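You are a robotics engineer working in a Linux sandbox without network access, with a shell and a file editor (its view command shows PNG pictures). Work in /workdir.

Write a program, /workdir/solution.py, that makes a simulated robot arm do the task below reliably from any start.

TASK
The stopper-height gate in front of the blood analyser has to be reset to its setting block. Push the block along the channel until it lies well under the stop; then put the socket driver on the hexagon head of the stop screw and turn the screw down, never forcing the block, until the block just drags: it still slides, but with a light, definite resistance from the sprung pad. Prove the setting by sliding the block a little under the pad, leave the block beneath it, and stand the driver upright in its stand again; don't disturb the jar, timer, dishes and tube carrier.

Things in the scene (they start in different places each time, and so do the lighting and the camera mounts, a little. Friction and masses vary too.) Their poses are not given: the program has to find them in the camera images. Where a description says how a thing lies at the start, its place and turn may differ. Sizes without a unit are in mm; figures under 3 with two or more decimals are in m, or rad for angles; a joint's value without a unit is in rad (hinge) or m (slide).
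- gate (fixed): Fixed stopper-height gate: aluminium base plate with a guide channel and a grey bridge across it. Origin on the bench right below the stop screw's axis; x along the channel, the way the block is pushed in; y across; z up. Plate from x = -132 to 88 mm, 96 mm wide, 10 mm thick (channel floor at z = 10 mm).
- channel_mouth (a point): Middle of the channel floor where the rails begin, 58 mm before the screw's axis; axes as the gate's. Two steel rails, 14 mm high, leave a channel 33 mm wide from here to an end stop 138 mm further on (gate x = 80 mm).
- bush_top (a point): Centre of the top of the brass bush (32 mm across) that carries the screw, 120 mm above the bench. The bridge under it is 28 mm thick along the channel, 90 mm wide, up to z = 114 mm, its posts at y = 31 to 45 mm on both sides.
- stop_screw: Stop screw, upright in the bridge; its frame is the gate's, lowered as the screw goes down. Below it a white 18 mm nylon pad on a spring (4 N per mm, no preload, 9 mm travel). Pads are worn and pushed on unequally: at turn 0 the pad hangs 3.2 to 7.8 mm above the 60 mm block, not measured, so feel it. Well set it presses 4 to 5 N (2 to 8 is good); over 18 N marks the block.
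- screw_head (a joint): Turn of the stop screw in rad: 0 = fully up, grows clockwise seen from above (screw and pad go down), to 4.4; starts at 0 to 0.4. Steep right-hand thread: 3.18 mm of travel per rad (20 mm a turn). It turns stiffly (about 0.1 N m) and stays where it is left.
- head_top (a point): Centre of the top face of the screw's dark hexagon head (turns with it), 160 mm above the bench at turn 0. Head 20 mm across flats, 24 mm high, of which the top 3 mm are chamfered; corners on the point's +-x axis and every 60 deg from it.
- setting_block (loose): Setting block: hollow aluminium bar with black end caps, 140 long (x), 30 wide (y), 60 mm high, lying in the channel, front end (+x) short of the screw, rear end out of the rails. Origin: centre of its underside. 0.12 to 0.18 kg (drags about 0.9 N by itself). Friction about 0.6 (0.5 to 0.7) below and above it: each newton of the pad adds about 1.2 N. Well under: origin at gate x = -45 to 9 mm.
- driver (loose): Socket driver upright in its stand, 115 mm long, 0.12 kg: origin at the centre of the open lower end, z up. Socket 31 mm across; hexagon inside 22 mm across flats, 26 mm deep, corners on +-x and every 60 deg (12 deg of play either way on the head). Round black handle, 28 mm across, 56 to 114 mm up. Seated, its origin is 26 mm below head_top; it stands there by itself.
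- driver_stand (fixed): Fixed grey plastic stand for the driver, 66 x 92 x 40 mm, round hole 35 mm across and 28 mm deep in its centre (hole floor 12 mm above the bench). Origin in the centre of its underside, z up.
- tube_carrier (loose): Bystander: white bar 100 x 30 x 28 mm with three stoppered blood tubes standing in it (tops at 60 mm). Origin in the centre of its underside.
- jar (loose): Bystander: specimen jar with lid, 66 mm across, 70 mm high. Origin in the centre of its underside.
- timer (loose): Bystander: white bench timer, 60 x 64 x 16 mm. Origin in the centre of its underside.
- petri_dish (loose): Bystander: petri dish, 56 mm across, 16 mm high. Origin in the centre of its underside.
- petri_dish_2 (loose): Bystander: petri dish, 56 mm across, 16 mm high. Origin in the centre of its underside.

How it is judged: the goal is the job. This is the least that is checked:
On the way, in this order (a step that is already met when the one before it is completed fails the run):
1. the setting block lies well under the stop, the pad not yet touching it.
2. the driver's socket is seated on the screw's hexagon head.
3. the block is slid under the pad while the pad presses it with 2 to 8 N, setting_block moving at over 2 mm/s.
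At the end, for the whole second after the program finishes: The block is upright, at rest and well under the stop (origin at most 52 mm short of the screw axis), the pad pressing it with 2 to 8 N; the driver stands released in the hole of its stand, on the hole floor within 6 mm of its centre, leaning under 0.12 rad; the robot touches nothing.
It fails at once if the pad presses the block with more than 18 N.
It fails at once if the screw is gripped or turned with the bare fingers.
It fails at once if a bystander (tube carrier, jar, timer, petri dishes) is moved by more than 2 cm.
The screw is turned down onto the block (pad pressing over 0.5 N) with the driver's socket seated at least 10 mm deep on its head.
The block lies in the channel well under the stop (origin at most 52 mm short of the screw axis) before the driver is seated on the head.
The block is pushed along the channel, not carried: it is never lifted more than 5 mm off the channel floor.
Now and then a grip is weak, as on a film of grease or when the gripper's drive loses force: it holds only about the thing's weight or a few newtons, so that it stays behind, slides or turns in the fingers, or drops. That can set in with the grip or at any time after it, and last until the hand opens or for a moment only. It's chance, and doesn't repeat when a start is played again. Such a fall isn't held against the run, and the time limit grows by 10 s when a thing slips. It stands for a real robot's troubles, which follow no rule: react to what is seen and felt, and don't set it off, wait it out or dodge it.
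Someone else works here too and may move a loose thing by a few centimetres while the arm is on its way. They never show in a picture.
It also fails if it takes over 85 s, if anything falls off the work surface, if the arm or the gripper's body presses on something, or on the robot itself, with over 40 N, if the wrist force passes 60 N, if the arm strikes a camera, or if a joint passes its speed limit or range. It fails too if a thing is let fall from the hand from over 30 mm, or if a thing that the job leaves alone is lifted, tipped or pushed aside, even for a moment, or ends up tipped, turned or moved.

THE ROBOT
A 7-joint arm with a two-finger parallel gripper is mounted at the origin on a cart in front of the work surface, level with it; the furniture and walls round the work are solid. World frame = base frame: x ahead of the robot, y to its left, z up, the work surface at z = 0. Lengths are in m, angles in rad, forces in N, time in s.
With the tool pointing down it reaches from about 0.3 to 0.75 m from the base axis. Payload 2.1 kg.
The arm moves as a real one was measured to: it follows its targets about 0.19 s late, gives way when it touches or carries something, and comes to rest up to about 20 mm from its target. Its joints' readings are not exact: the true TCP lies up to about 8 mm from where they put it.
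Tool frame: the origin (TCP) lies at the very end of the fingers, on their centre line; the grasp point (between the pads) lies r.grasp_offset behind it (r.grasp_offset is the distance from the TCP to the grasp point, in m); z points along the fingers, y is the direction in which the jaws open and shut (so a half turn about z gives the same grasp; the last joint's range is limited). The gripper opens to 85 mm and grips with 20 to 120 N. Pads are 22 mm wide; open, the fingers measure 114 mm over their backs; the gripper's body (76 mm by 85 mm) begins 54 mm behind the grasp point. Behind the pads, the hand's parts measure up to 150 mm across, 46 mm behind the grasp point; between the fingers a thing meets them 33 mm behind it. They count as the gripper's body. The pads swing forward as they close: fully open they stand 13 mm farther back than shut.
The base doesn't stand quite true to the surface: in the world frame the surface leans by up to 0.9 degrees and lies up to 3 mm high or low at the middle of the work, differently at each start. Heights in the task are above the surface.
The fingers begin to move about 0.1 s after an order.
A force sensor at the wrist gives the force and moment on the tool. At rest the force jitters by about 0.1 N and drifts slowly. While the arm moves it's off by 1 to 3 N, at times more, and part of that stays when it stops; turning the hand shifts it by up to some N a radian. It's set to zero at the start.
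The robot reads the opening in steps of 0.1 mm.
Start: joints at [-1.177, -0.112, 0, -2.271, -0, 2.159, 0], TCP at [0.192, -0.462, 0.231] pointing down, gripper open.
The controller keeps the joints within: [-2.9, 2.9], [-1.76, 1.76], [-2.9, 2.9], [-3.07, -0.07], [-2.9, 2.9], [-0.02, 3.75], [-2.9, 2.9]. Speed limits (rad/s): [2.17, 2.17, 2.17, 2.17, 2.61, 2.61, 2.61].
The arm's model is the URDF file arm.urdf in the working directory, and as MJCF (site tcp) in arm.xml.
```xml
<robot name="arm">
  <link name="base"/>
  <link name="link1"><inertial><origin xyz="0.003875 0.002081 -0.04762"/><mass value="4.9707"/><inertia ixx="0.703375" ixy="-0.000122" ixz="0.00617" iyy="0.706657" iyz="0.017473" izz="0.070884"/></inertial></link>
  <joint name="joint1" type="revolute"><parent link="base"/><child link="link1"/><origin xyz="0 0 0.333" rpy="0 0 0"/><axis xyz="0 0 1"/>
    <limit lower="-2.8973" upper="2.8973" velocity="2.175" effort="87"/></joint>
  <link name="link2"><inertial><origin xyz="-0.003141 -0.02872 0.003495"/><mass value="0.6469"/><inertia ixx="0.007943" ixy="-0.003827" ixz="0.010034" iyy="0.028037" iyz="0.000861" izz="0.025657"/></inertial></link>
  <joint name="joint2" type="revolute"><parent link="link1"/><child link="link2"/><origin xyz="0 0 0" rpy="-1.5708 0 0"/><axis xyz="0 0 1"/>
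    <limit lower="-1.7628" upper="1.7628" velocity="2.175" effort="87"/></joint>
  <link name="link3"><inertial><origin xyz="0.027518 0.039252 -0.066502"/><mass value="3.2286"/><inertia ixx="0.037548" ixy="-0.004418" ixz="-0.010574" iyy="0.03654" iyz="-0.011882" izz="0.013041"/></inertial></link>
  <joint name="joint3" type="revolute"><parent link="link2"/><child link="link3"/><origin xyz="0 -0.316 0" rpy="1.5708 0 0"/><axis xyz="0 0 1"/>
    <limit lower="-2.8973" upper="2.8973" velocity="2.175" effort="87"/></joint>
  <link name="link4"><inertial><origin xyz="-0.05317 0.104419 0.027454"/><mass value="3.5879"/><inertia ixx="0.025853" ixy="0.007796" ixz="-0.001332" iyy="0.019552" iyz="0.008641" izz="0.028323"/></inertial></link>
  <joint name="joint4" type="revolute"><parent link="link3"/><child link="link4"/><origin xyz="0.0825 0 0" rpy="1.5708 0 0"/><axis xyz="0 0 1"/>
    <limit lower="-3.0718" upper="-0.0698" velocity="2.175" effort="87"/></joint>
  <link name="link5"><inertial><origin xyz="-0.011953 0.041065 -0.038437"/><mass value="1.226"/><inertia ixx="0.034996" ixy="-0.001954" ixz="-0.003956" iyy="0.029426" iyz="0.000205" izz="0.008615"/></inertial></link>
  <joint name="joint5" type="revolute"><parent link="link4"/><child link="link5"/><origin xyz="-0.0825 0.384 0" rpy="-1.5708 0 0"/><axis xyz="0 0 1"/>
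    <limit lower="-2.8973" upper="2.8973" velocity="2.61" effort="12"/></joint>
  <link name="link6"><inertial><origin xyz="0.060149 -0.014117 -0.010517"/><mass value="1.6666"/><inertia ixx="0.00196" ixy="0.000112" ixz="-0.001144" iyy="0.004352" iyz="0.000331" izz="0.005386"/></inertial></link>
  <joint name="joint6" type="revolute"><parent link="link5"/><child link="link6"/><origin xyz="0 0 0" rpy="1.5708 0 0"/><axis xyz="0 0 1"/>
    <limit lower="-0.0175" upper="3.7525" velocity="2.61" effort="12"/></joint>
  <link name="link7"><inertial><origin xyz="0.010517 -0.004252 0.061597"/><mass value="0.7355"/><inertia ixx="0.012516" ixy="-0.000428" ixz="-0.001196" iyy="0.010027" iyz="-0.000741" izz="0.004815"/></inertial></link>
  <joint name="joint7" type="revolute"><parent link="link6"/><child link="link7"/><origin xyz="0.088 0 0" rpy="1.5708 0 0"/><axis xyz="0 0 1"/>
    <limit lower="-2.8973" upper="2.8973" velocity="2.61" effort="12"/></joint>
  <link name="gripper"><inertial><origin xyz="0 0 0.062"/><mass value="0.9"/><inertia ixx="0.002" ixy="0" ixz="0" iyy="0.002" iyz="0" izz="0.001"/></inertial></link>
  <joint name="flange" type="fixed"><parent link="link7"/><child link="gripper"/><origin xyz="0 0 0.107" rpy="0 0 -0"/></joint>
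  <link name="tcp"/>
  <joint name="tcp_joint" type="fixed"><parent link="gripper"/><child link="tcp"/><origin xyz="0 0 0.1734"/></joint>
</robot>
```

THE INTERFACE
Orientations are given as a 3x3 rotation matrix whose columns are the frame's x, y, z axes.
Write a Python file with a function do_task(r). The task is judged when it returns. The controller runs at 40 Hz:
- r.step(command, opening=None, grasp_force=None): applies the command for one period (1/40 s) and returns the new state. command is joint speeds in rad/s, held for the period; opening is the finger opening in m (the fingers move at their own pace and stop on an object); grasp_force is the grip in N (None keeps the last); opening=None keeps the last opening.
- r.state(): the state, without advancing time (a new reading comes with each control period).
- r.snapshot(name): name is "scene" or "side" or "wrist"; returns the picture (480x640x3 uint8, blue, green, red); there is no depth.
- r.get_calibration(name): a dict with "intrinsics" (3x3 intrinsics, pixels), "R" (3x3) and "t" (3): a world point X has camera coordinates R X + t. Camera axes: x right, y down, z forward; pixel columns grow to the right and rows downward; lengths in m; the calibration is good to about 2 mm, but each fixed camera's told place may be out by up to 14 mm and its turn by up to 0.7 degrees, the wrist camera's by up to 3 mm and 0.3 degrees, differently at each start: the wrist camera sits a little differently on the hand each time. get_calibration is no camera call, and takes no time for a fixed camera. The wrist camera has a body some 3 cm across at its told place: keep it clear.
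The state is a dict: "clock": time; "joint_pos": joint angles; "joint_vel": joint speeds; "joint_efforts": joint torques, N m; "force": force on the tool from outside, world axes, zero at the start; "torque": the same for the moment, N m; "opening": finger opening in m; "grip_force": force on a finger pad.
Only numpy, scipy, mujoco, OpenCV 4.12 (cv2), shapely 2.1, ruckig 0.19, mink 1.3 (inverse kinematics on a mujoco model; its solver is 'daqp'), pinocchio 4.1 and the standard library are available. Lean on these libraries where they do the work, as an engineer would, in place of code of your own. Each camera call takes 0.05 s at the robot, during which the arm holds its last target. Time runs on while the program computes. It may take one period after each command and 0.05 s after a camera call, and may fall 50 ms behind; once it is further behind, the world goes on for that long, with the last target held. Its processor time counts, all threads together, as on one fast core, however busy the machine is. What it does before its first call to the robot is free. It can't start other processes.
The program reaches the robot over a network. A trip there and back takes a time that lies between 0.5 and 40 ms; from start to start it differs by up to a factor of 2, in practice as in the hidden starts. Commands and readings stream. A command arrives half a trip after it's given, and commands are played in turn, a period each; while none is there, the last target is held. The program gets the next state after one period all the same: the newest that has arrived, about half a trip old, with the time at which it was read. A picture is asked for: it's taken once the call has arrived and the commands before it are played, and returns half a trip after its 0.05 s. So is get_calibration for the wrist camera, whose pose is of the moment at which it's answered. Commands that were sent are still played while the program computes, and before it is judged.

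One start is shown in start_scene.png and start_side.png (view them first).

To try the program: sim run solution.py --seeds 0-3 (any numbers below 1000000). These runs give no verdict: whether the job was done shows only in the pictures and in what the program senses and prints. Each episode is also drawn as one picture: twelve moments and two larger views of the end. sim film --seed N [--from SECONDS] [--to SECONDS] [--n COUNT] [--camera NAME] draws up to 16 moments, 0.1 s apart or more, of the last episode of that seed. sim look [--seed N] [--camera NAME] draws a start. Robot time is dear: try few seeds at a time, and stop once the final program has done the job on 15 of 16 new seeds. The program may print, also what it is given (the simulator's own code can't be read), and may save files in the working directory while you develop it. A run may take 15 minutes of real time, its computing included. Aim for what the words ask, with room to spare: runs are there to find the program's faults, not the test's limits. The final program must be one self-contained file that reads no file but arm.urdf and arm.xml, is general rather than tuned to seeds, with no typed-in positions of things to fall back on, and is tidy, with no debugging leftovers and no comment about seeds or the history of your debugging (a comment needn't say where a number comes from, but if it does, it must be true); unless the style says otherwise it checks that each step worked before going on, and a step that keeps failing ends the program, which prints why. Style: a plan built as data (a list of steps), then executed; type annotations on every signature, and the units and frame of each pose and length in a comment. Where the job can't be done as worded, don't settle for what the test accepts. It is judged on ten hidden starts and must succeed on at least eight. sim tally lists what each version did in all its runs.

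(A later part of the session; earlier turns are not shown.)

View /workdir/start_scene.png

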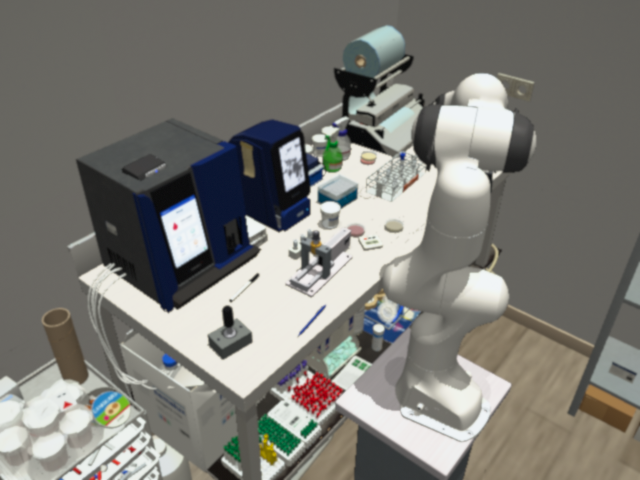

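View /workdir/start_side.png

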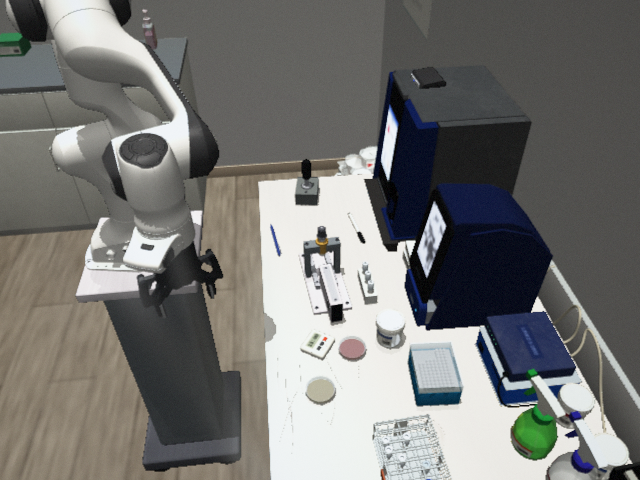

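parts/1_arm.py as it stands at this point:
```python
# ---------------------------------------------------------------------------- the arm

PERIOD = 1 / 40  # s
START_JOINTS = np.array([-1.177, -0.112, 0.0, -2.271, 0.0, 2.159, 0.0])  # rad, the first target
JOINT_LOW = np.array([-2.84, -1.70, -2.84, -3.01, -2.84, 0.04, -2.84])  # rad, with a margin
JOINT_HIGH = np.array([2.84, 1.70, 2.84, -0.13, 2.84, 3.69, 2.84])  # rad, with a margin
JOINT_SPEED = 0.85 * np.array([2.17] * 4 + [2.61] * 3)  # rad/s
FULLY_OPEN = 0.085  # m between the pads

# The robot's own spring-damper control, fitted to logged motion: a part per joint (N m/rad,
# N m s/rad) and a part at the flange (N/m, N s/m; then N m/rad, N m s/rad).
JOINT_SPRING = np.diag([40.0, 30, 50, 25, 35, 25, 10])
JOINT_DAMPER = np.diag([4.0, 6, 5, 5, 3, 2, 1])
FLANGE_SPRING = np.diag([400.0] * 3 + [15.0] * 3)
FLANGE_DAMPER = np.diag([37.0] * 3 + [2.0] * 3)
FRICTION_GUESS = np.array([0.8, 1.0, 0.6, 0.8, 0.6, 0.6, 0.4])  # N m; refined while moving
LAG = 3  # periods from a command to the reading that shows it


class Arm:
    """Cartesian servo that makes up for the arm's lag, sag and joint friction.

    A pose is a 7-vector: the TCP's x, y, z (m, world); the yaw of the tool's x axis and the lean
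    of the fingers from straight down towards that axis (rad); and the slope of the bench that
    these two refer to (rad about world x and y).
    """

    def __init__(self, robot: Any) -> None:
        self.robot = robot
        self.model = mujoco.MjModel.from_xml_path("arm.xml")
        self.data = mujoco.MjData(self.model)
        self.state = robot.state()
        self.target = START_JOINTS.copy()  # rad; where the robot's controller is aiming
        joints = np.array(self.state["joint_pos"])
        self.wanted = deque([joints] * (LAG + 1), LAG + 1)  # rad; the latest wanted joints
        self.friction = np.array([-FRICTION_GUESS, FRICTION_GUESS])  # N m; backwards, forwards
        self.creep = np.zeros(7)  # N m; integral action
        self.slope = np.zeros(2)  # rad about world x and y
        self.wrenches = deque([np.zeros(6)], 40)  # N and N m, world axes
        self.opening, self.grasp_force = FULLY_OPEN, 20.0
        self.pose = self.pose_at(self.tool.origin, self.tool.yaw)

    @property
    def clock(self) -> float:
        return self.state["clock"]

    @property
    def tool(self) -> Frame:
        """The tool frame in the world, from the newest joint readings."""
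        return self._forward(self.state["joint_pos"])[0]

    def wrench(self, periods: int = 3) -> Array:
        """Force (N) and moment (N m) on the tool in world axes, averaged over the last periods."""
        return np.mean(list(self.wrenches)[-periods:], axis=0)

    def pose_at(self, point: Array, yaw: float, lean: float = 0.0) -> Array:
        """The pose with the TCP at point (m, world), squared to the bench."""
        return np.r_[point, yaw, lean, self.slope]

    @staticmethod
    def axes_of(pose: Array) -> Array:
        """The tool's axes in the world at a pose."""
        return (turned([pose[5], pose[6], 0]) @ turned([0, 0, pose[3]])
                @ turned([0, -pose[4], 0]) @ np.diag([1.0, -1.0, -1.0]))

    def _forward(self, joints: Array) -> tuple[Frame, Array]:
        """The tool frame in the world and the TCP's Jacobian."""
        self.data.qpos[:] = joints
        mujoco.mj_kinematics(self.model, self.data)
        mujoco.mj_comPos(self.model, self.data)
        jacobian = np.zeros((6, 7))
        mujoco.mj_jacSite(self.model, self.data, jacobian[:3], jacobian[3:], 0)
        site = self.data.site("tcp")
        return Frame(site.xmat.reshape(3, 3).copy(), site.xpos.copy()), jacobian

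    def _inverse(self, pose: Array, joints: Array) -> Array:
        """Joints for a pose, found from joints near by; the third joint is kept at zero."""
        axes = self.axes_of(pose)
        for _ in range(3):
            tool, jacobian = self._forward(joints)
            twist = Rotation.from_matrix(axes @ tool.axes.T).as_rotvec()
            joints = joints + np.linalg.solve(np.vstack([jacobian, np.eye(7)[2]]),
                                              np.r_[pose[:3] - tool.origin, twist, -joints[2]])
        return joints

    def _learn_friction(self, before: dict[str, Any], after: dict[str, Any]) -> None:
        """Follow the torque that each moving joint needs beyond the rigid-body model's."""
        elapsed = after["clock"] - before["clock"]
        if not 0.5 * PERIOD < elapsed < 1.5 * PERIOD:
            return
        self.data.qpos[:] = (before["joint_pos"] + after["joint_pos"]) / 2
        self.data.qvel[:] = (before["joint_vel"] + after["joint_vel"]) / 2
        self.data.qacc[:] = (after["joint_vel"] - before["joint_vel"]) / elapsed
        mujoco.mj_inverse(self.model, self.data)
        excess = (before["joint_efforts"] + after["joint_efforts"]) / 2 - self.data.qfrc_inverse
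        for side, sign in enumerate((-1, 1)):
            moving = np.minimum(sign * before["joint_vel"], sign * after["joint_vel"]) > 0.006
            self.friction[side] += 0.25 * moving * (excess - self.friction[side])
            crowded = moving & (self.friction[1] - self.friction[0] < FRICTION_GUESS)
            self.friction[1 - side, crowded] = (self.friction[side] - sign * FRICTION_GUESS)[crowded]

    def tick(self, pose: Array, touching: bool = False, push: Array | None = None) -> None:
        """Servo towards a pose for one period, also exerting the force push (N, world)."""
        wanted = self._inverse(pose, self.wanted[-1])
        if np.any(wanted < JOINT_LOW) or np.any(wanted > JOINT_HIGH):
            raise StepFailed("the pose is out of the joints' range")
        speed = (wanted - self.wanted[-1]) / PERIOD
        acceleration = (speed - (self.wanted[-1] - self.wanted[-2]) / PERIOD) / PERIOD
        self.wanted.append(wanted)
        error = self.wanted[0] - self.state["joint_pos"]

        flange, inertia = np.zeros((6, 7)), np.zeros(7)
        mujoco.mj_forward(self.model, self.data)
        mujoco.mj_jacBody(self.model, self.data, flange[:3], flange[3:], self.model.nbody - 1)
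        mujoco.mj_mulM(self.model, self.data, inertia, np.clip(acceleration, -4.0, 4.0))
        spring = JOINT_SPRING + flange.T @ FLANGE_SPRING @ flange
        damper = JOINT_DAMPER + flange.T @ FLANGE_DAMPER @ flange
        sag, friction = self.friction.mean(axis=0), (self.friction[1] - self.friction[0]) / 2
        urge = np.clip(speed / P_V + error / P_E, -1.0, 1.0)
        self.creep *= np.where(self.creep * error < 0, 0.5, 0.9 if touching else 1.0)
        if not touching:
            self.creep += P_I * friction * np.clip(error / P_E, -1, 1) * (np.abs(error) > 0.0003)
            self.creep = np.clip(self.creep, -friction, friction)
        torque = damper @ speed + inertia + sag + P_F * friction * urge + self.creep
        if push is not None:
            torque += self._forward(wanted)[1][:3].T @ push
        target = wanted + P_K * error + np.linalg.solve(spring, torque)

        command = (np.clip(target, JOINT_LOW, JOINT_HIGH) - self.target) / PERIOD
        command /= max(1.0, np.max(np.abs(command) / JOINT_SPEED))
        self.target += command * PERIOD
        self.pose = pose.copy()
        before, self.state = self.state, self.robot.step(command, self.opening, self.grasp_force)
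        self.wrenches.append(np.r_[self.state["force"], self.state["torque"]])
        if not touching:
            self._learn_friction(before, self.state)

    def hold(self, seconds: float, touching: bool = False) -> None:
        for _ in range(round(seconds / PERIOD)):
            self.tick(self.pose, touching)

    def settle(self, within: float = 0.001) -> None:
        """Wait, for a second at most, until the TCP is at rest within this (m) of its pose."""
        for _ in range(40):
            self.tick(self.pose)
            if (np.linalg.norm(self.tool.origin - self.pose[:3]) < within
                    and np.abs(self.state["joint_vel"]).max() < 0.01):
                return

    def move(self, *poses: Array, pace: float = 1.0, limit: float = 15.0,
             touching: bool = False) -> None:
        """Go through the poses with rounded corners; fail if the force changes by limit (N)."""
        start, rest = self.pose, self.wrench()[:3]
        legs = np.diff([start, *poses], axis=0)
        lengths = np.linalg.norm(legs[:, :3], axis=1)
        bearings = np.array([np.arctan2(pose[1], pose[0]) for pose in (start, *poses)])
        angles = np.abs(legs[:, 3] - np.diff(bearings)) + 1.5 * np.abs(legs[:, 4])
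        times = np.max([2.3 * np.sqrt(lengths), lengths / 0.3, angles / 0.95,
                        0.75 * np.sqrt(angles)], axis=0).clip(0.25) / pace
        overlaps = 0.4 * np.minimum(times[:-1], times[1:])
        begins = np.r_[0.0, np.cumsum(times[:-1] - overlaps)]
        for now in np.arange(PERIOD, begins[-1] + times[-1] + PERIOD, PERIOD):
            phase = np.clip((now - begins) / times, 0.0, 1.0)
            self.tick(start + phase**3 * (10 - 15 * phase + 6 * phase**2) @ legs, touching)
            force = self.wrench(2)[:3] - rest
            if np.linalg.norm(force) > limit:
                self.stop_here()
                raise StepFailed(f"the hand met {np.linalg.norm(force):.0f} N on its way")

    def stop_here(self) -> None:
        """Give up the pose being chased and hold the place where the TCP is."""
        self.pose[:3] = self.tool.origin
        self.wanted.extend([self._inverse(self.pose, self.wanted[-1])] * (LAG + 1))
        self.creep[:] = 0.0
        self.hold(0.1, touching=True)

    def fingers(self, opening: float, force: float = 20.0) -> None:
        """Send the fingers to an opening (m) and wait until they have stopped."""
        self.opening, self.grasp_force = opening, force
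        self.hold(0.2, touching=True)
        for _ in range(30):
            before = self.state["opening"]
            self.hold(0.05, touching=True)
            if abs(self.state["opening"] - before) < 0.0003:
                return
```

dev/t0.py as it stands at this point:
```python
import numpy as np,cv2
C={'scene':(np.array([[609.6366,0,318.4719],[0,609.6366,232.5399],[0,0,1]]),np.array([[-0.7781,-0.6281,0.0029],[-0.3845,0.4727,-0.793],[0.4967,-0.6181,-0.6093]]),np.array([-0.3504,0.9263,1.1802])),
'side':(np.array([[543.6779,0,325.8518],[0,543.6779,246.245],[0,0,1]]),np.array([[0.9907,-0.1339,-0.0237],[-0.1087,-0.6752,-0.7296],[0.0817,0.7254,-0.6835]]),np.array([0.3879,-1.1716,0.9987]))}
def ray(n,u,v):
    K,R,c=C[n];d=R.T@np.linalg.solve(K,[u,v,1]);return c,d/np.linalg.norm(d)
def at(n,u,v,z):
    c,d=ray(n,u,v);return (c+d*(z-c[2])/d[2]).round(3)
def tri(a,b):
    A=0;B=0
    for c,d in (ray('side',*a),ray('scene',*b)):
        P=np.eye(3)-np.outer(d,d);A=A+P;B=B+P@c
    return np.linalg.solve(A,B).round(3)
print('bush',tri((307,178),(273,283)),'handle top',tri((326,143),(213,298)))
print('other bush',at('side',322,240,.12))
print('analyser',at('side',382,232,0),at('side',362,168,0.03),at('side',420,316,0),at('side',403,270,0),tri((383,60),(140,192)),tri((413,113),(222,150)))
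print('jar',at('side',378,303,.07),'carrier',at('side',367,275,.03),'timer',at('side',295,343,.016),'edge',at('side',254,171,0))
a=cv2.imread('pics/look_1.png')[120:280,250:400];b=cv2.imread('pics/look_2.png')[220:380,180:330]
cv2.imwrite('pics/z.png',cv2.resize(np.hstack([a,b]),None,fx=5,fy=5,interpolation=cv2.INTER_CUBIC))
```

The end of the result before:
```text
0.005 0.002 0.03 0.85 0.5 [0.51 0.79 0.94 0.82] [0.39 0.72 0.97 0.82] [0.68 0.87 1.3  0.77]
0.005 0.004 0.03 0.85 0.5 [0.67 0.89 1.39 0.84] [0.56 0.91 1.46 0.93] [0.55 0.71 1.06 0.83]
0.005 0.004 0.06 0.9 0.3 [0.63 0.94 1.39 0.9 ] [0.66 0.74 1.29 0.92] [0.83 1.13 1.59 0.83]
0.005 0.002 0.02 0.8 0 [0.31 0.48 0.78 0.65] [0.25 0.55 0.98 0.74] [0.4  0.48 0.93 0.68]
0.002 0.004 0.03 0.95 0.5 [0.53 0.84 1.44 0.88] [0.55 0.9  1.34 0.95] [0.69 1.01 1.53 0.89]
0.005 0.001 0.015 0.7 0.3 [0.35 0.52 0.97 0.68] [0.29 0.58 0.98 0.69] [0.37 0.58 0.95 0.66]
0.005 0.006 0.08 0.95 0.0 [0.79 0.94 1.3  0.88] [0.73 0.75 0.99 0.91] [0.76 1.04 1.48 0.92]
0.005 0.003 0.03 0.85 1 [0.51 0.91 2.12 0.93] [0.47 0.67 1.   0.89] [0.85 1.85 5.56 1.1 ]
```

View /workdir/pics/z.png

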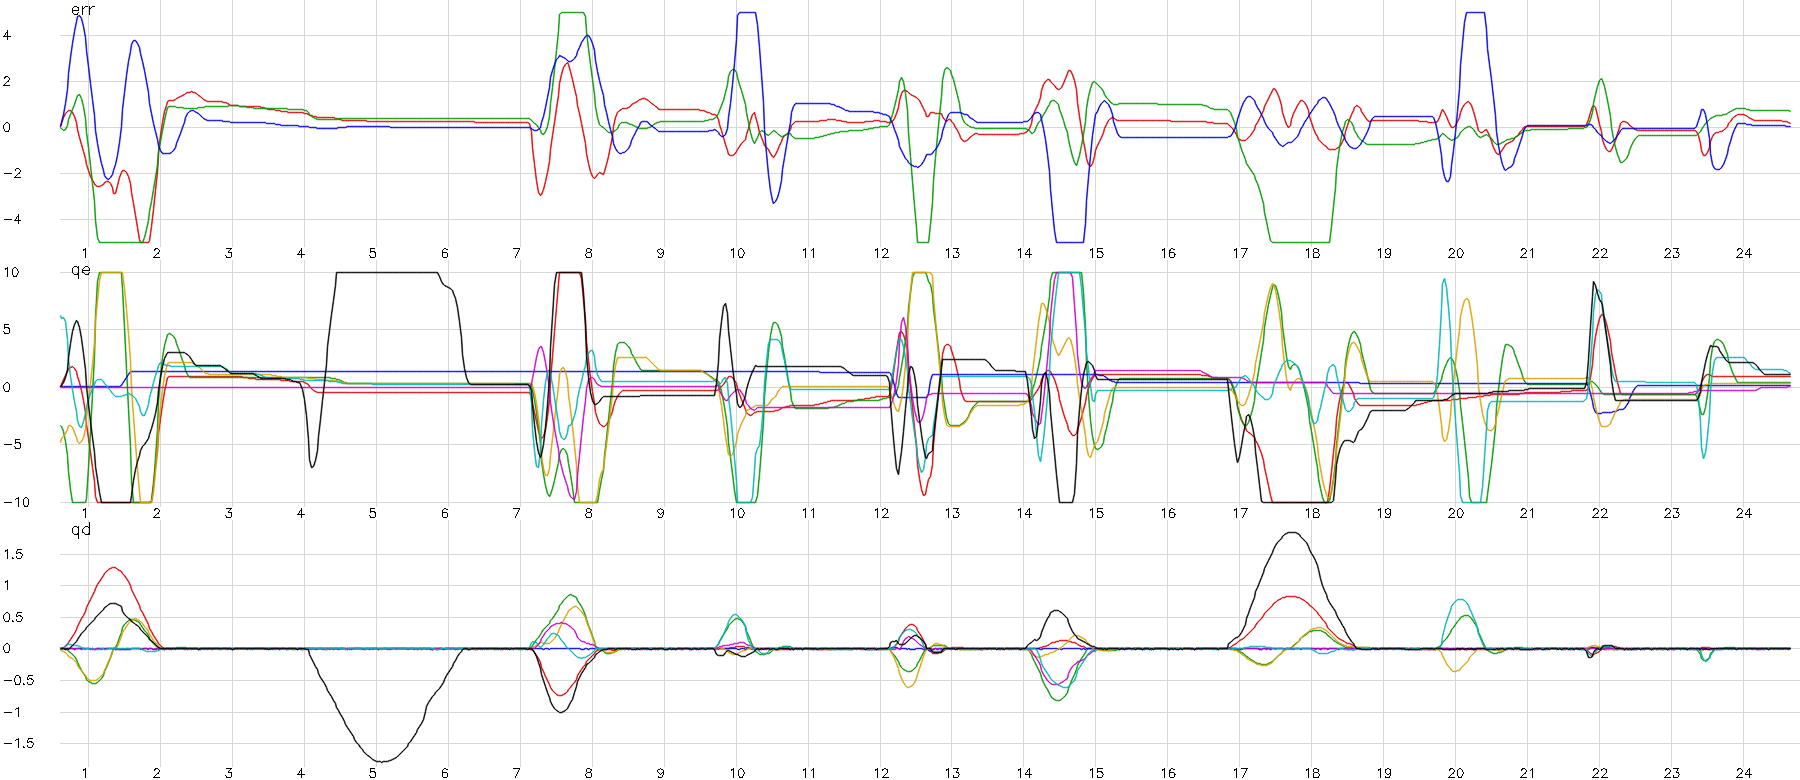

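```bash
cd /workdir; sed -i 's/^LAG = 3/LAG = 4/' parts/1_arm.py; python3 - <<'E'
s=open('dev/mock.py').read()
import re
s=re.sub(r"in \[\(\.005,\.002,\.03.*\]:","in [(.005,.002,.02,.8,0),(.005,.001,.02,.8,0),(.005,.001,.01,.85,0),(.005,.0005,.01,.8,0),(.005,.0005,.015,.7,0),(.002,.0005,.01,.8,0),(.005,.001,.01,.8,.3),(.002,.001,.01,.9,0),(.002,.0007,.01,.85,0),(.002,.0007,.0,.9,0)]:",s)
open('dev/mock.py','w').write(s)
E
python3 dev/mock.py
```

```text
0.005 0.002 0.02 0.8 0 [0.39 0.66 0.98 0.48] [0.45 0.46 1.06 0.55] [0.3  0.68 0.94 0.66]
0.005 0.001 0.02 0.8 0 [0.31 0.55 0.89 0.44] [0.37 0.56 0.88 0.55] [0.45 0.5  0.82 0.58]
0.005 0.001 0.01 0.85 0 [0.32 0.57 0.88 0.4 ] [0.33 0.48 0.88 0.51] [0.23 0.59 0.99 0.6 ]
0.005 0.0005 0.01 0.8 0 [0.28 0.59 1.04 0.4 ] [0.37 0.5  1.05 0.48] [0.21 0.66 0.96 0.59]
0.005 0.0005 0.015 0.7 0 [0.28 0.53 0.81 0.4 ] [0.46 0.62 0.98 0.52] [0.3  0.58 0.99 0.67]
0.002 0.0005 0.01 0.8 0 [0.25 0.61 0.98 0.39] [0.43 0.38 0.95 0.48] [0.21 0.59 0.95 0.6 ]
0.005 0.001 0.01 0.8 0.3 [0.32 0.59 0.94 0.4 ] [0.36 0.47 0.88 0.47] [0.31 0.59 0.87 0.57]
0.002 0.001 0.01 0.9 0 [0.2  0.57 0.81 0.42] [0.29 0.51 0.96 0.53] [0.27 0.54 0.8  0.63]
0.002 0.0007 0.01 0.85 0 [0.29 0.53 0.78 0.38] [0.27 0.55 0.93 0.49] [0.19 0.64 0.94 0.61]
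0.002 0.0007 0.0 0.9 0 [0.11 0.61 0.91 0.43] [0.1  0.59 0.97 0.6 ] [0.15 0.64 0.94 0.64]
```

```bash
cd /workdir; python3 - <<'E'
s=open('parts/1_arm.py').read()
s=s.replace("speed / P_V + error / P_E","speed / 0.002 + error / 0.001").replace("P_I * friction * np.clip(error / P_E","0.012 * friction * np.clip(error / 0.001").replace("P_F *","0.85 *").replace("P_K * error + ","")
open('parts/1_arm.py','w').write(s)
E
cat > parts/2_vision.py <<'E'
# ---------------------------------------------------------------------------- seeing

class Spot(NamedTuple):
    """A round mark facing up: centre (m, in its part's frame), radius (m), +1 dark or -1 light."""
    centre: tuple[float, float, float]
    radius: float
    darkness: int = 1


# The marks' places on the parts were triangulated from wrist pictures.
HEAD_SPOT = Spot((0.0, 0.0, 0.1596), 0.0032, -1)
GATE_SPOTS = ([HEAD_SPOT]
              + [Spot((0.0, y, 0.118), 0.0021) for y in (-0.038, 0.038)]
              + [Spot((x, y, 0.014), 0.0021) for x in (-0.118, 0.074) for y in (-0.038, 0.038)]
              + [Spot((x, y, 0.0245), 0.0033) for x in (-0.045, 0.065) for y in (-0.0225, 0.0225)])
BLOCK_SPOT = Spot((-0.054, 0.0, 0.0603), 0.0029)  # block frame; the rear one of two
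STAND_SPOTS = [Spot((0.0, y, 0.0415), 0.0019) for y in (-0.034, 0.034)]  # stand frame

BUSH_HEIGHT = 0.105  # m above the bench; the middle of the brass that shows
FLOOR = 0.010  # m; gate z of the channel floor
BLOCK_SIZE = np.array([0.140, 0.030, 0.060])  # m
HEAD_TOP = 0.160  # m; gate z at turn 0
LEAD = 0.00318  # m of screw travel per rad
HOLE_FLOOR = 0.012  # m; stand z
STAND_TOP = 0.040  # m; stand z
HANDLE_PROFILE = [(0.056, 0.012), (0.060, 0.014), (0.111, 0.014), (0.115, 0.011)]  # m; driver z, r


class View:
    """One picture, with the camera's frame in the world."""

    def __init__(self, image: Array, intrinsics: Array, camera: Frame) -> None:
        self.image, self.intrinsics, self.camera = image, intrinsics, camera
        grey = cv2.GaussianBlur(cv2.cvtColor(image, cv2.COLOR_BGR2GRAY).astype(np.float32), None, 0.6)
        self.shade = cv2.log(grey + 12.0)  # logarithmic, so that contrast survives shadow

    def pixels(self, points: Array) -> Array:
        """Image positions of world points (m)."""
        rays = self.camera.into(points) @ self.intrinsics.T
        return rays[..., :2] / rays[..., 2:]

    def point(self, pixel: Array, height: float) -> Array:
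        """The world point (m) at world z = height that shows at an image position."""
        ray = self.camera.axes @ np.linalg.solve(self.intrinsics, [*pixel, 1.0])
        return self.camera.origin + ray * (height - self.camera.origin[2]) / ray[2]

    def shade_at(self, points: Array) -> Array:
        """Log brightness where world points (m) show."""
        return sample(self.shade, self.pixels(points))


def sample(image: Array, pixels: Array) -> Array:
    return map_coordinates(image, [pixels[..., 1], pixels[..., 0]], order=1, mode="nearest")


def told_frame(calibration: dict[str, Array]) -> Frame:
    """A camera's frame in the world according to its calibration."""
    return Frame(calibration["R"].T, -calibration["R"].T @ calibration["t"])


def ring(angles: Array) -> Array:
    """Unit vectors in the xy plane at these angles (rad) from x."""
    return np.stack([np.cos(angles), np.sin(angles), np.zeros_like(angles)], axis=-1)


def grid(reach: float, spacing: float) -> Array:
    """A square of xy offsets (m) round zero, indexed [y, x]."""
    count = int(np.ceil(reach / spacing))
    x, y = np.meshgrid(*[np.arange(-count, count + 1) * spacing] * 2)
    return np.stack([x, y, np.zeros_like(x)], axis=-1)


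def spot_scores(view: View, spot: Spot, around: Array, reach: float,
                spacing: float) -> tuple[Array, Array]:
    """World points on a level grid round a world point, and how like the spot each looks (to 1)."""
    points = around + grid(reach + 1.5 * spot.radius, spacing)
    rise = np.array(np.gradient(view.shade_at(points), spacing / spot.radius))[::-1]
    rise /= np.sqrt((rise**2).sum(axis=0) + 0.25**2)
    offsets = grid(1.5 * spot.radius, spacing)[..., :2] / spot.radius
    radii = np.linalg.norm(offsets, axis=-1) + 1e-9
    weights = np.exp(-0.5 * ((radii - 1.0) / 0.2) ** 2)
    weights *= spot.darkness / weights.sum() / radii
    scores = sum(cv2.matchTemplate(rise[k], np.float32(weights * offsets[..., k]), cv2.TM_CCORR)
                 for k in range(2))
    edge = len(radii) // 2
    return points[edge:-edge, edge:-edge], scores


def find_spot(view: View, spot: Spot, part: Frame, reach: float) -> Array | None:
    """Image position of a part's spot, if it shows within reach (m) of where it is expected."""
    points, scores = spot_scores(view, spot, part.out(spot.centre), reach, 0.0002)
    row, column = np.unravel_index(scores.argmax(), scores.shape)
    if scores.max() < 0.68 or not 1 < min(row, column) <= max(row, column) < len(scores) - 2:
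        return None
    near = np.s_[row - 2:row + 3, column - 2:column + 3]
    weights = np.maximum(scores[near] - scores.max() + 0.02, 0.0)
    return view.pixels(np.tensordot(weights, points[near], 2) / weights.sum(dtype=float))


def sightings(view: View, spots: list[Spot], part: Frame, reach: float) -> tuple[Array, Array]:
    """Centres (m, part frame) and image positions of those of a part's spots that show."""
    found = [(spot.centre, find_spot(view, spot, part, reach)) for spot in spots]
    rows = np.reshape([[*centre, *pixel] for centre, pixel in found if pixel is not None], (-1, 5))
    return rows[:, :3], rows[:, 3:]


def search_part(view: View, spots: list[Spot], around: Array, reach: float, slack: float) -> Frame:
    """The level frame, within reach of a world point, whose spots match best give or take slack."""
    spacing = 0.0008
    shifts = grid(reach, slack).reshape(-1, 3)
    extent = max(np.hypot(*spot.centre[:2]) for spot in spots)
    turns = np.array([turned([0, 0, yaw]) for yaw in np.arange(0, 2 * np.pi, slack / extent)])
    disc = cv2.getStructuringElement(cv2.MORPH_ELLIPSE, (2 * round(slack / spacing) + 1,) * 2)
    total = np.zeros((len(turns), len(shifts)))
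    for height in {spot.centre[2] for spot in spots}:
        alike = [spot for spot in spots if spot.centre[2] == height]
        span = reach + 2 * slack + max(np.hypot(*spot.centre[:2]) for spot in alike)
        scores = spot_scores(view, alike[0], around + [0, 0, height], span, spacing)[1]
        scores = cv2.blur(cv2.dilate(np.maximum(scores, 0.4), disc), (3, 3))
        for spot in alike:
            places = (turns @ spot.centre)[:, None, :2] + shifts[:, :2]
            cells = np.rint(places / spacing).astype(int) + len(scores) // 2
            total += scores[cells[..., 1], cells[..., 0]]
    turn, shift = np.unravel_index(total.argmax(), total.shape)
    return Frame(turns[turn], around + shifts[shift])


def fit(misses: Callable[[Array], Array], spreads: Sequence[float]) -> tuple[Array, Array]:
    """Parameters near zero (give or take spreads) that null most misses (pixels); the misses left."""
    def residuals(scaled: Array, tolerance: float) -> Array:
        miss = misses(scaled * spreads) / tolerance
        return np.r_[np.sign(miss) * np.sqrt(np.log1p(miss**2)) * tolerance / 0.25, scaled]

    scaled = np.zeros(len(spreads))
    for tolerance in (5.0, 0.6):
        scaled = least_squares(residuals, scaled, args=(tolerance,), ftol=1e-3, max_nfev=15).x
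    return scaled * spreads, misses(scaled * spreads)


def fit_part(view: View, spots: list[Spot], guess: Frame, spreads: Sequence[float],
             needed: int) -> Frame | None:
    """A part's frame in the world from its spots, if as many as needed agree on it."""
    centres, pixels = sightings(view, spots, guess, 0.006)
    if len(centres) < needed:
        return None
    change, misses = fit(lambda x: (view.pixels(guess.nudged(x).out(centres)) - pixels).ravel(), spreads)
    agreeing = np.linalg.norm(misses.reshape(-1, 2), axis=1) < 1.5
    return guess.nudged(change) if agreeing.sum() >= needed else None


def brass_pixels(view: View) -> list[tuple[Array, int]]:
    """Image position and area (pixels) of each brass-coloured patch."""
    mask = cv2.inRange(cv2.cvtColor(view.image, cv2.COLOR_BGR2HSV), (12, 115, 45), (26, 255, 255))
    mask = cv2.morphologyEx(mask, cv2.MORPH_CLOSE, np.ones((3, 3), np.uint8))
    _, _, stats, centres = cv2.connectedComponentsWithStats(mask)
    return [(centre, area) for centre, area in zip(centres[1:], stats[1:, 4]) if area >= 4]


def locate_bush(views: list[View]) -> tuple[Array, list[Array]]:
    """The bush's rough world position (m) and where it shows in the two fixed cameras."""
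    first, second = ([(view.point(pixel, BUSH_HEIGHT), pixel, area)
                      for pixel, area in brass_pixels(view) if area < 300] for view in views)
    pairs = [(a, b) for a in first for b in second
             if np.linalg.norm(a[0] - b[0]) < 0.09 and within_reach((a[0] + b[0]) / 2)]
    if not pairs:
        raise StepFailed("the gate's brass bush is not in sight")
    a, b = max(pairs, key=lambda pair: pair[0][2] * pair[1][2])
    return (a[0] + b[0]) / 2, [a[1], b[1]]


def within_reach(points: Array) -> Array:
    """Whether world points (m) lie in front of the robot where its hand can get to them."""
    return (points[..., 0] > 0.3) & (np.hypot(points[..., 0], points[..., 1]) < 0.75)


def locate_standing_driver(views: list[View], gate: Frame) -> Array:
    """Rough world position (m) of the bench under the black handle that both fixed cameras show."""
    feet = grid(0.7, 0.006).reshape(-1, 3)
    feet = gate.out(feet[(np.abs(feet[:, 0] + 0.022) > 0.13) | (np.abs(feet[:, 1]) > 0.07)])
    feet = feet[within_reach(feet)]
    axis = feet[:, None] + np.outer(HOLE_FLOOR + np.array([0.068, 0.085, 0.105]), gate.axes[:, 2])
    scores = []
    for view in views:
        aside = 0.025 * unit(np.cross(axis - view.camera.origin, [0, 0, 1]))
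        beside = np.minimum(view.shade_at(axis + aside).mean(1), view.shade_at(axis - aside).mean(1))
        scores.append(np.minimum(beside, np.log(110.0)) - view.shade_at(axis).max(axis=1))
    score = np.min(scores, axis=0) + np.mean(scores, axis=0)
    if score.max() < 0.6:
        raise StepFailed("the driver is not in sight")
    return feet[score.argmax()]


def edge_rise(view: View, points: Array, outward: Array) -> Array:
    """Step in log brightness across world points along the offsets outward (m), squashed to +-1."""
    return np.tanh((view.shade_at(points + outward) - view.shade_at(points - outward)) / 0.4)


def head_turn(views: list[View], gate: Frame, turns: Array) -> float:
    """Of these turns of the screw (rad), the one whose hexagon outline fits the pictures best."""
    scores = np.zeros(len(turns))
    angles = np.pi / 6 + np.arange(6) * np.pi / 3 - turns[:, None]
    normals = ring(angles)[:, :, None]
    flats = 0.010 * normals + ring(angles + np.pi / 2)[:, :, None] * np.linspace(-0.005, 0.005, 11)[:, None]
    flats[..., 2] = (HEAD_TOP - 0.003 - LEAD * turns)[:, None, None]
    points, outward = gate.out(flats), normals @ gate.axes.T
    for view in views:
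        far_side = ((points - view.camera.origin) * outward).sum(axis=-1) > 0
        rise = edge_rise(view, points, 0.0003 * outward)
        scores += np.where(far_side, rise, 0.0).sum(axis=(1, 2))
    return float(turns[scores.argmax()])


def locate_block(view: View, gate: Frame) -> Array | None:
    """Gate x and y (m) of the middle of the block's rear end, from its rear spot and its edges."""
    top = FLOOR + BLOCK_SPOT.centre[2]
    points, scores = spot_scores(view, BLOCK_SPOT, gate.out([-0.13, 0, top]), 0.11, 0.0007)
    peaks = points[(scores == cv2.dilate(scores, np.ones((7, 7), np.uint8))) & (scores > 0.45)]
    overhang = BLOCK_SIZE[0] / 2 + BLOCK_SPOT.centre[0]
    along = np.linspace(-0.011, 0.011, 9)[:, None]
    best, best_score = None, 0.3
    for x, y, _ in gate.into(peaks):
        if abs(y) > 0.03 or x > -0.035:
            continue
        edges = []
        for normal, distance in (([-1, 0, 0], overhang), ([0, 1, 0], 0.015), ([0, -1, 0], 0.015)):
            lines = ([x, y, top] + along * np.cross(normal, [0, 0, 1])
                     + np.linspace(distance - 0.002, distance + 0.001, 7)[:, None, None] * normal)
            edges.append(np.abs(edge_rise(view, gate.out(lines), 0.001 * gate.axes @ normal).mean(1)).max())
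        if np.mean(edges) > best_score:
            best, best_score = np.array([x - overhang, y]), np.mean(edges)
    return best


def handle_outline(view: View, driver: Frame) -> tuple[Array, Array]:
    """Points (m, driver frame) evenly along the handle's silhouette, and its outward image normals."""
    circle = ring(np.linspace(0, 2 * np.pi, 48, endpoint=False))
    skin = np.vstack([radius * circle + [0, 0, z] for z, radius in HANDLE_PROFILE])
    pixels = view.pixels(driver.out(skin))
    hull = cv2.convexHull(np.float32(pixels), returnPoints=False).ravel()
    hull = np.r_[hull, hull[0]]
    arc = np.r_[0, np.cumsum(np.linalg.norm(np.diff(pixels[hull], axis=0), axis=1))]
    stations = np.linspace(0, arc[-1], 60, endpoint=False)
    points = np.stack([np.interp(stations, arc, skin[hull, k]) for k in range(3)], axis=-1)
    pixels = view.pixels(driver.out(points))
    tangents = unit(np.roll(pixels, -1, axis=0) - np.roll(pixels, 1, axis=0))
    return points, tangents[:, ::-1] * [1, -1]


def locate_handle(view: View, guess: Frame) -> Frame | None:
    """World frame of the upright driver, if its black handle shows within 8 mm of the guess."""
    points, normals = handle_outline(view, guess)
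    shifts = grid(0.008, 0.001).reshape(-1, 1, 3)
    pixels = view.pixels(guess.out(points + shifts))
    rises = sample(view.shade, pixels + 3 * normals) - sample(view.shade, pixels - 3 * normals)
    best = np.tanh(rises / 0.4).sum(axis=1).argmax()
    guess = Frame(guess.axes, guess.out(shifts[best, 0]))

    steps = np.linspace(-4, 4, 33)
    profiles = np.exp(sample(view.shade, pixels[best][:, None] + steps[:, None] * normals[:, None]))
    edges = pixels[best] + steps[np.gradient(profiles, axis=1).argmax(axis=1), None] * normals
    clear = rises[best] > 0.15
    if clear.mean() < 0.5:
        return None
    shift, misses = fit(lambda x: ((view.pixels(guess.out(points + x)) - edges) * normals).sum(1)[clear],
                        [0.003, 0.003, 0.0001])
    if (np.abs(misses) < 1.5).sum() < 0.5 * len(points):
        return None
    return Frame(guess.axes, guess.out(shift))


E
cat > dev/v1.py <<'E'
import pickle,time
exec(''.join(open('parts/'+f).read() for f in('0_head.py','1_arm.py','2_vision.py')))
np.set_printoptions(precision=2,suppress=True,linewidth=150)
L,I=pickle.load(open('dev/e1.pk','rb'))
V=[View(i['im'],i['c']['intrinsics'],told_frame(i['c'])) for i in I];F=V[:2];V=V[2:]
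b,px=locate_bush(F);print(b*1e3)
for k in (1,2,3,4,5,8):
    t=time.time();g=search_part(V[k],GATE_SPOTS,b*[1,1,0],.035,.003);t1=time.time()
    g=fit_part(V[k],GATE_SPOTS,g,[.01]*3+[.03]*3,4);t2=time.time()
    c,p=sightings(V[k],GATE_SPOTS,g,.003)
    print(k,g.origin*1e3,g.yaw,g.axes[:2,2]*1e3,t1-t,t2-t1,head_turn([V[k]],g,np.arange(-.3,.7,.01)),locate_block(V[k],g)*1e3)
    print(np.c_[c*1e3,V[k].pixels(g.out(c))-p].T)
    print(np.array([spot_scores(V[k],s,g.out(s.centre),.002,.0002)[1].max() for s in GATE_SPOTS]))
for v,p in zip(F,px):
    B=g.out([0,0,BUSH_HEIGHT]);v.camera=Frame(v.camera.axes,v.camera.origin+B-v.point(p,B[2]))
t=time.time();f=locate_standing_driver(F,g);print(f*1e3,time.time()-t)
out=[]
for k in (3,6,7):
    s=search_part(V[k],STAND_SPOTS,f,.02,.0015);s=fit_part(V[k],STAND_SPOTS,s,[.01,.01,.004,1e-4,1e-4,.1],2)
    print(s and s.origin*1e3)
    h=locate_handle(V[k],Frame(g.axes,(s.origin if s else f)+[0,0,.012]));print(h.origin*1e3)
    p=V[k].pixels(h.out(handle_outline(V[k],h)[0]));c=p.mean(0).astype(int)-80
    im=cv2.resize(cv2.convertScaleAbs(V[k].image[c[1]:c[1]+160,c[0]:c[0]+160],alpha=2),None,fx=4,fy=4,interpolation=cv2.INTER_CUBIC)
    for x in p:cv2.circle(im,tuple(((x-c+.5)*4).astype(int)),1,(0,0,255),-1)
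    out.append(im)
cv2.imwrite('pics/z.png',np.hstack(out))
E
python3 dev/v1.py
```

View /workdir/pics/z.png

```text
[479.86  66.11 105.  ]
1 [481.74  58.75  -0.87] 1.70804515997029 [14.26 37.65] 0.10042428970336914 0.02052760124206543 0.30000000000000054 [-172.72    0.85]
[[   0.      0.   -118.   -118.     74.    -45.  ]
 [ -38.     38.    -38.     38.     38.     22.5 ]
 [ 118.    118.     14.     14.     14.     24.5 ]
 [   0.44   -0.27   -0.07   -0.13   -0.19    0.48]
 [  -0.1     0.25    0.2    -0.2     0.29   -0.81]]
[ 0.13  0.92  0.92  0.9   0.75  0.48  0.68  0.29  0.86  0.   -0.04]
2 [483.13  63.31   3.1 ] 1.703573299086459 [-0.11 14.43] 0.06539344787597656 0.015105247497558594 0.2700000000000005 [-64.73   0.45]
[[   0.      0.      0.   -118.   -118.     74.     74.     65.  ]
 [   0.    -38.     38.    -38.     38.    -38.     38.     22.5 ]
 [ 159.6   118.    118.     14.     14.     14.     14.     24.5 ]
 [  -0.01    0.03   -0.04    0.03   -0.06   -0.06    0.08    0.03]
 [  -0.27    0.11    0.23   -0.14    0.13    0.07    0.07   -0.24]]
[0.87 0.94 0.9  0.82 0.78 0.85 0.85 0.63 0.67 0.21 0.88]
3 [483.14  60.13   2.85] 1.702180716702718 [ 1.35 15.  ] 0.06429100036621094 0.015211343765258789 0.2700000000000005 [-172.83    0.01]
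[[   0.      0.      0.   -118.   -118.     74.     74.    -45.     65.     65.  ]
 [   0.    -38.     38.    -38.     38.    -38.     38.     22.5   -22.5    22.5 ]
 [ 159.6   118.    118.     14.     14.     14.     14.     24.5    24.5    24.5 ]
 [   0.1    -0.2     0.15   -0.02    0.14    0.05   -0.06   -0.07   -0.07    0.1 ]
 [  -0.06    0.03    0.04    0.02    0.03   -0.01   -0.22   -0.02   -0.04    0.12]]
[0.83 0.89 0.82 0.93 0.93 0.83 0.73 0.32 0.71 0.88 0.83]
4 [480.03  59.87   2.9 ] 1.703066466588752 [ 2.92 13.26] 0.0630347728729248 0.016021251678466797 0.2400000000000005 [-173.52    0.13]
[[   0.      0.      0.   -118.   -118.     74.     74.     65.     65.  ]
 [   0.    -38.     38.    -38.     38.    -38.     38.    -22.5    22.5 ]
 [ 159.6   118.    118.     14.     14.     14.     14.     24.5    24.5 ]
 [   0.11   -0.16   -0.04    0.04   -0.02   -0.16    0.09    0.05    0.07]
 [   0.09   -0.1    -0.1    -0.06    0.1     0.06   -0.05   -0.03    0.01]]
[0.86 0.86 0.91 0.9  0.92 0.79 0.77 0.54 0.36 0.81 0.85]
5 [482.76  61.26   2.79] 1.7041669134497461 [ 1.61 13.53] 0.06397247314453125 0.015711069107055664 0.2600000000000005 [-64.04   0.31]
[[   0.      0.      0.   -118.   -118.     74.     74.    -45.     65.     65.  ]
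 [   0.    -38.     38.    -38.     38.    -38.     38.     22.5   -22.5    22.5 ]
 [ 159.6   118.    118.     14.     14.     14.     14.     24.5    24.5    24.5 ]
 [  -0.04   -0.02    0.09   -0.1     0.03    0.17   -0.05   -0.12    0.04    0.07]
 [  -0.13   -0.17    0.28    0.      0.02    0.02   -0.07   -0.04   -0.01    0.03]]
[0.79 0.94 0.86 0.94 0.94 0.83 0.77 0.56 0.71 0.87 0.85]
8 [482.73  63.09   2.02] 1.7018134190818772 [ 0.07 12.3 ] 0.06558871269226074 0.015187501907348633 0.05000000000000032 [-172.13   -0.09]
[[   0.      0.   -118.   -118.    -45.    -45.  ]
 [ -38.     38.    -38.     38.    -22.5    22.5 ]
 [ 118.    118.     14.     14.     24.5    24.5 ]
 [  -0.      0.02    0.04   -0.06    0.12   -0.15]
 [  -0.02   -0.01   -0.04   -0.04   -0.01    0.04]]
[0.08 0.94 0.93 0.86 0.8  0.05 0.05 0.85 0.87 0.14 0.04]
[547.2  216.82   0.12] 0.032033681869506836
[557.19 210.57  -1.09]
[557.61 210.71  10.69]
[555.24 213.29   2.76]
[553.98 213.23  14.51]
[556.13 215.31   1.95]
[555.12 214.03  13.81]
```

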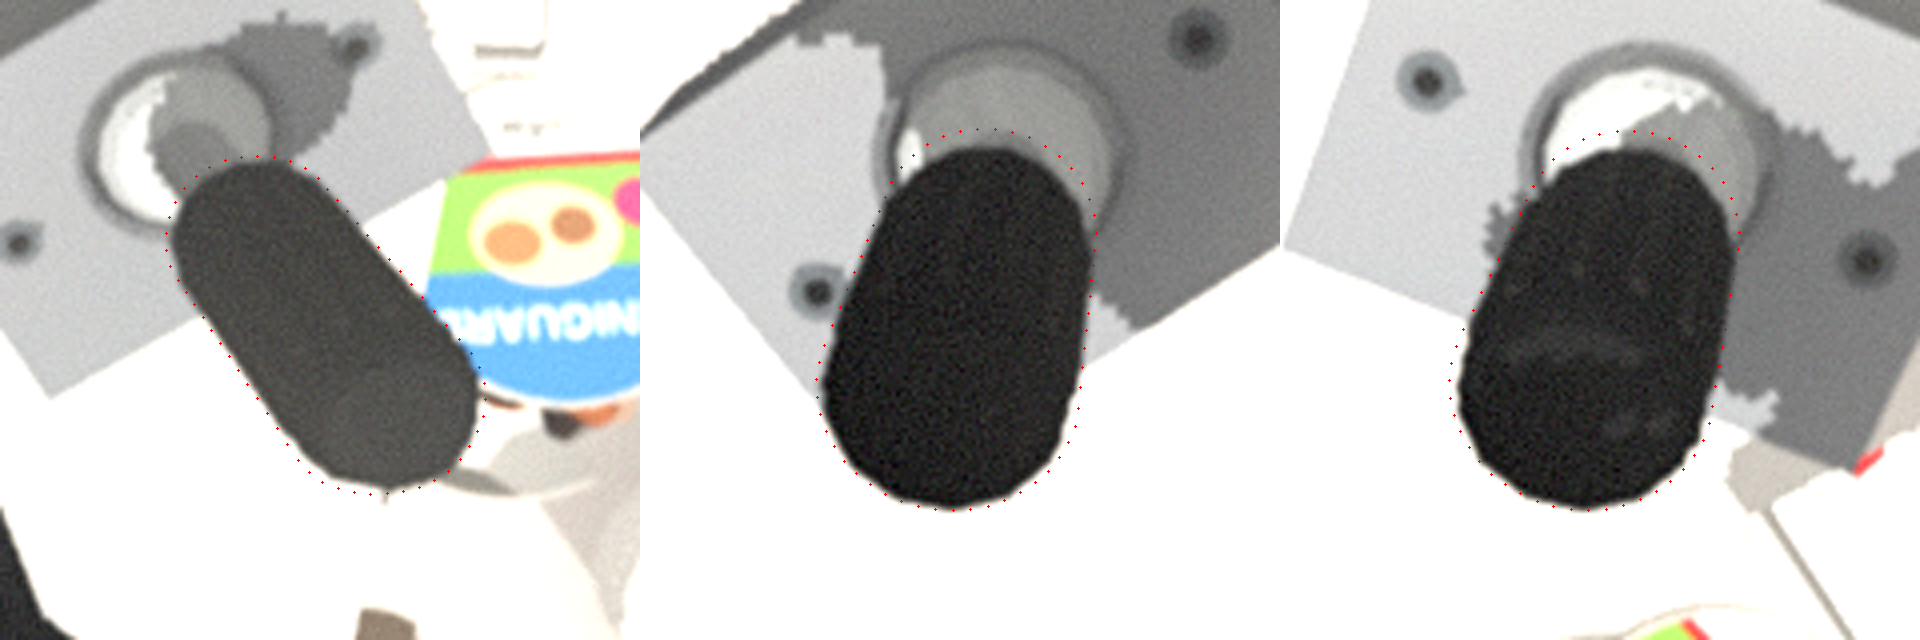

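```bash
cd /workdir; cat > dev/v2.py <<'E'
import io,contextlib
with contextlib.redirect_stdout(io.StringIO()):exec(open('dev/v1.py').read())
D=[]
for k in (3,6,7):
    s=search_part(V[k],STAND_SPOTS,f,.02,.0015);s=fit_part(V[k],STAND_SPOTS,Frame(s.axes,np.r_[s.origin[:2],.001]),[.01,.01,.0005,1e-4,1e-4,.1],2)
    h=Frame(g.axes,s.origin+[0,0,.012]-.028*g.axes[:,2]*[1,1,0]);pts,n=handle_outline(V[k],h);p=V[k].pixels(h.out(pts));st=np.linspace(-8,4,49)
    pr=np.exp(sample(V[k].shade,p[:,None]+st[:,None]*n[:,None]));D.append((k,h,p+st[np.gradient(pr,axis=1).argmax(1),None]*n))
c=ring(np.linspace(0,6.283,64))
def res(x):
    o=[]
    for i,(k,h,e) in enumerate(D):
        pf=[(.056,x[0]),(x[1],x[2]),(x[3],x[2]),(.115,x[4])]
        H=cv2.convexHull(np.float32(V[k].pixels(h.out(np.vstack([r*c+[*x[5+2*i:7+2*i],z] for z,r in pf])))))
        o+=[cv2.pointPolygonTest(H,tuple(map(float,p)),True) for p in e]
    return np.r_[o,x[5:]*1000]
from scipy.optimize import approx_fprime
s=least_squares(res,np.r_[.011,.064,.014,.108,.011,np.zeros(6)],jac=lambda x:approx_fprime(x,res,5e-5),loss='soft_l1',f_scale=.5);print(s.x*1e3,np.median(abs(s.fun)))
print([round(l['opening']*1e3) for l in L if 19.9<l['clock']<21])
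E
python3 dev/v2.py
```

```text
[ 10.2   62.48  13.83 108.45  10.73   0.19   0.11  -0.1   -0.16  -0.04   0.07] 0.34446727208539507
[85, 85, 85, 85, 83, 80, 77, 73, 70, 66, 63, 59, 55, 52, 48, 44, 40, 36, 32, 28, 24, 20, 16, 12, 8, 5, 1, 0, 0, 0, 0, 0, 0, 0, 0, 0, 0, 0, 0, 0]
```

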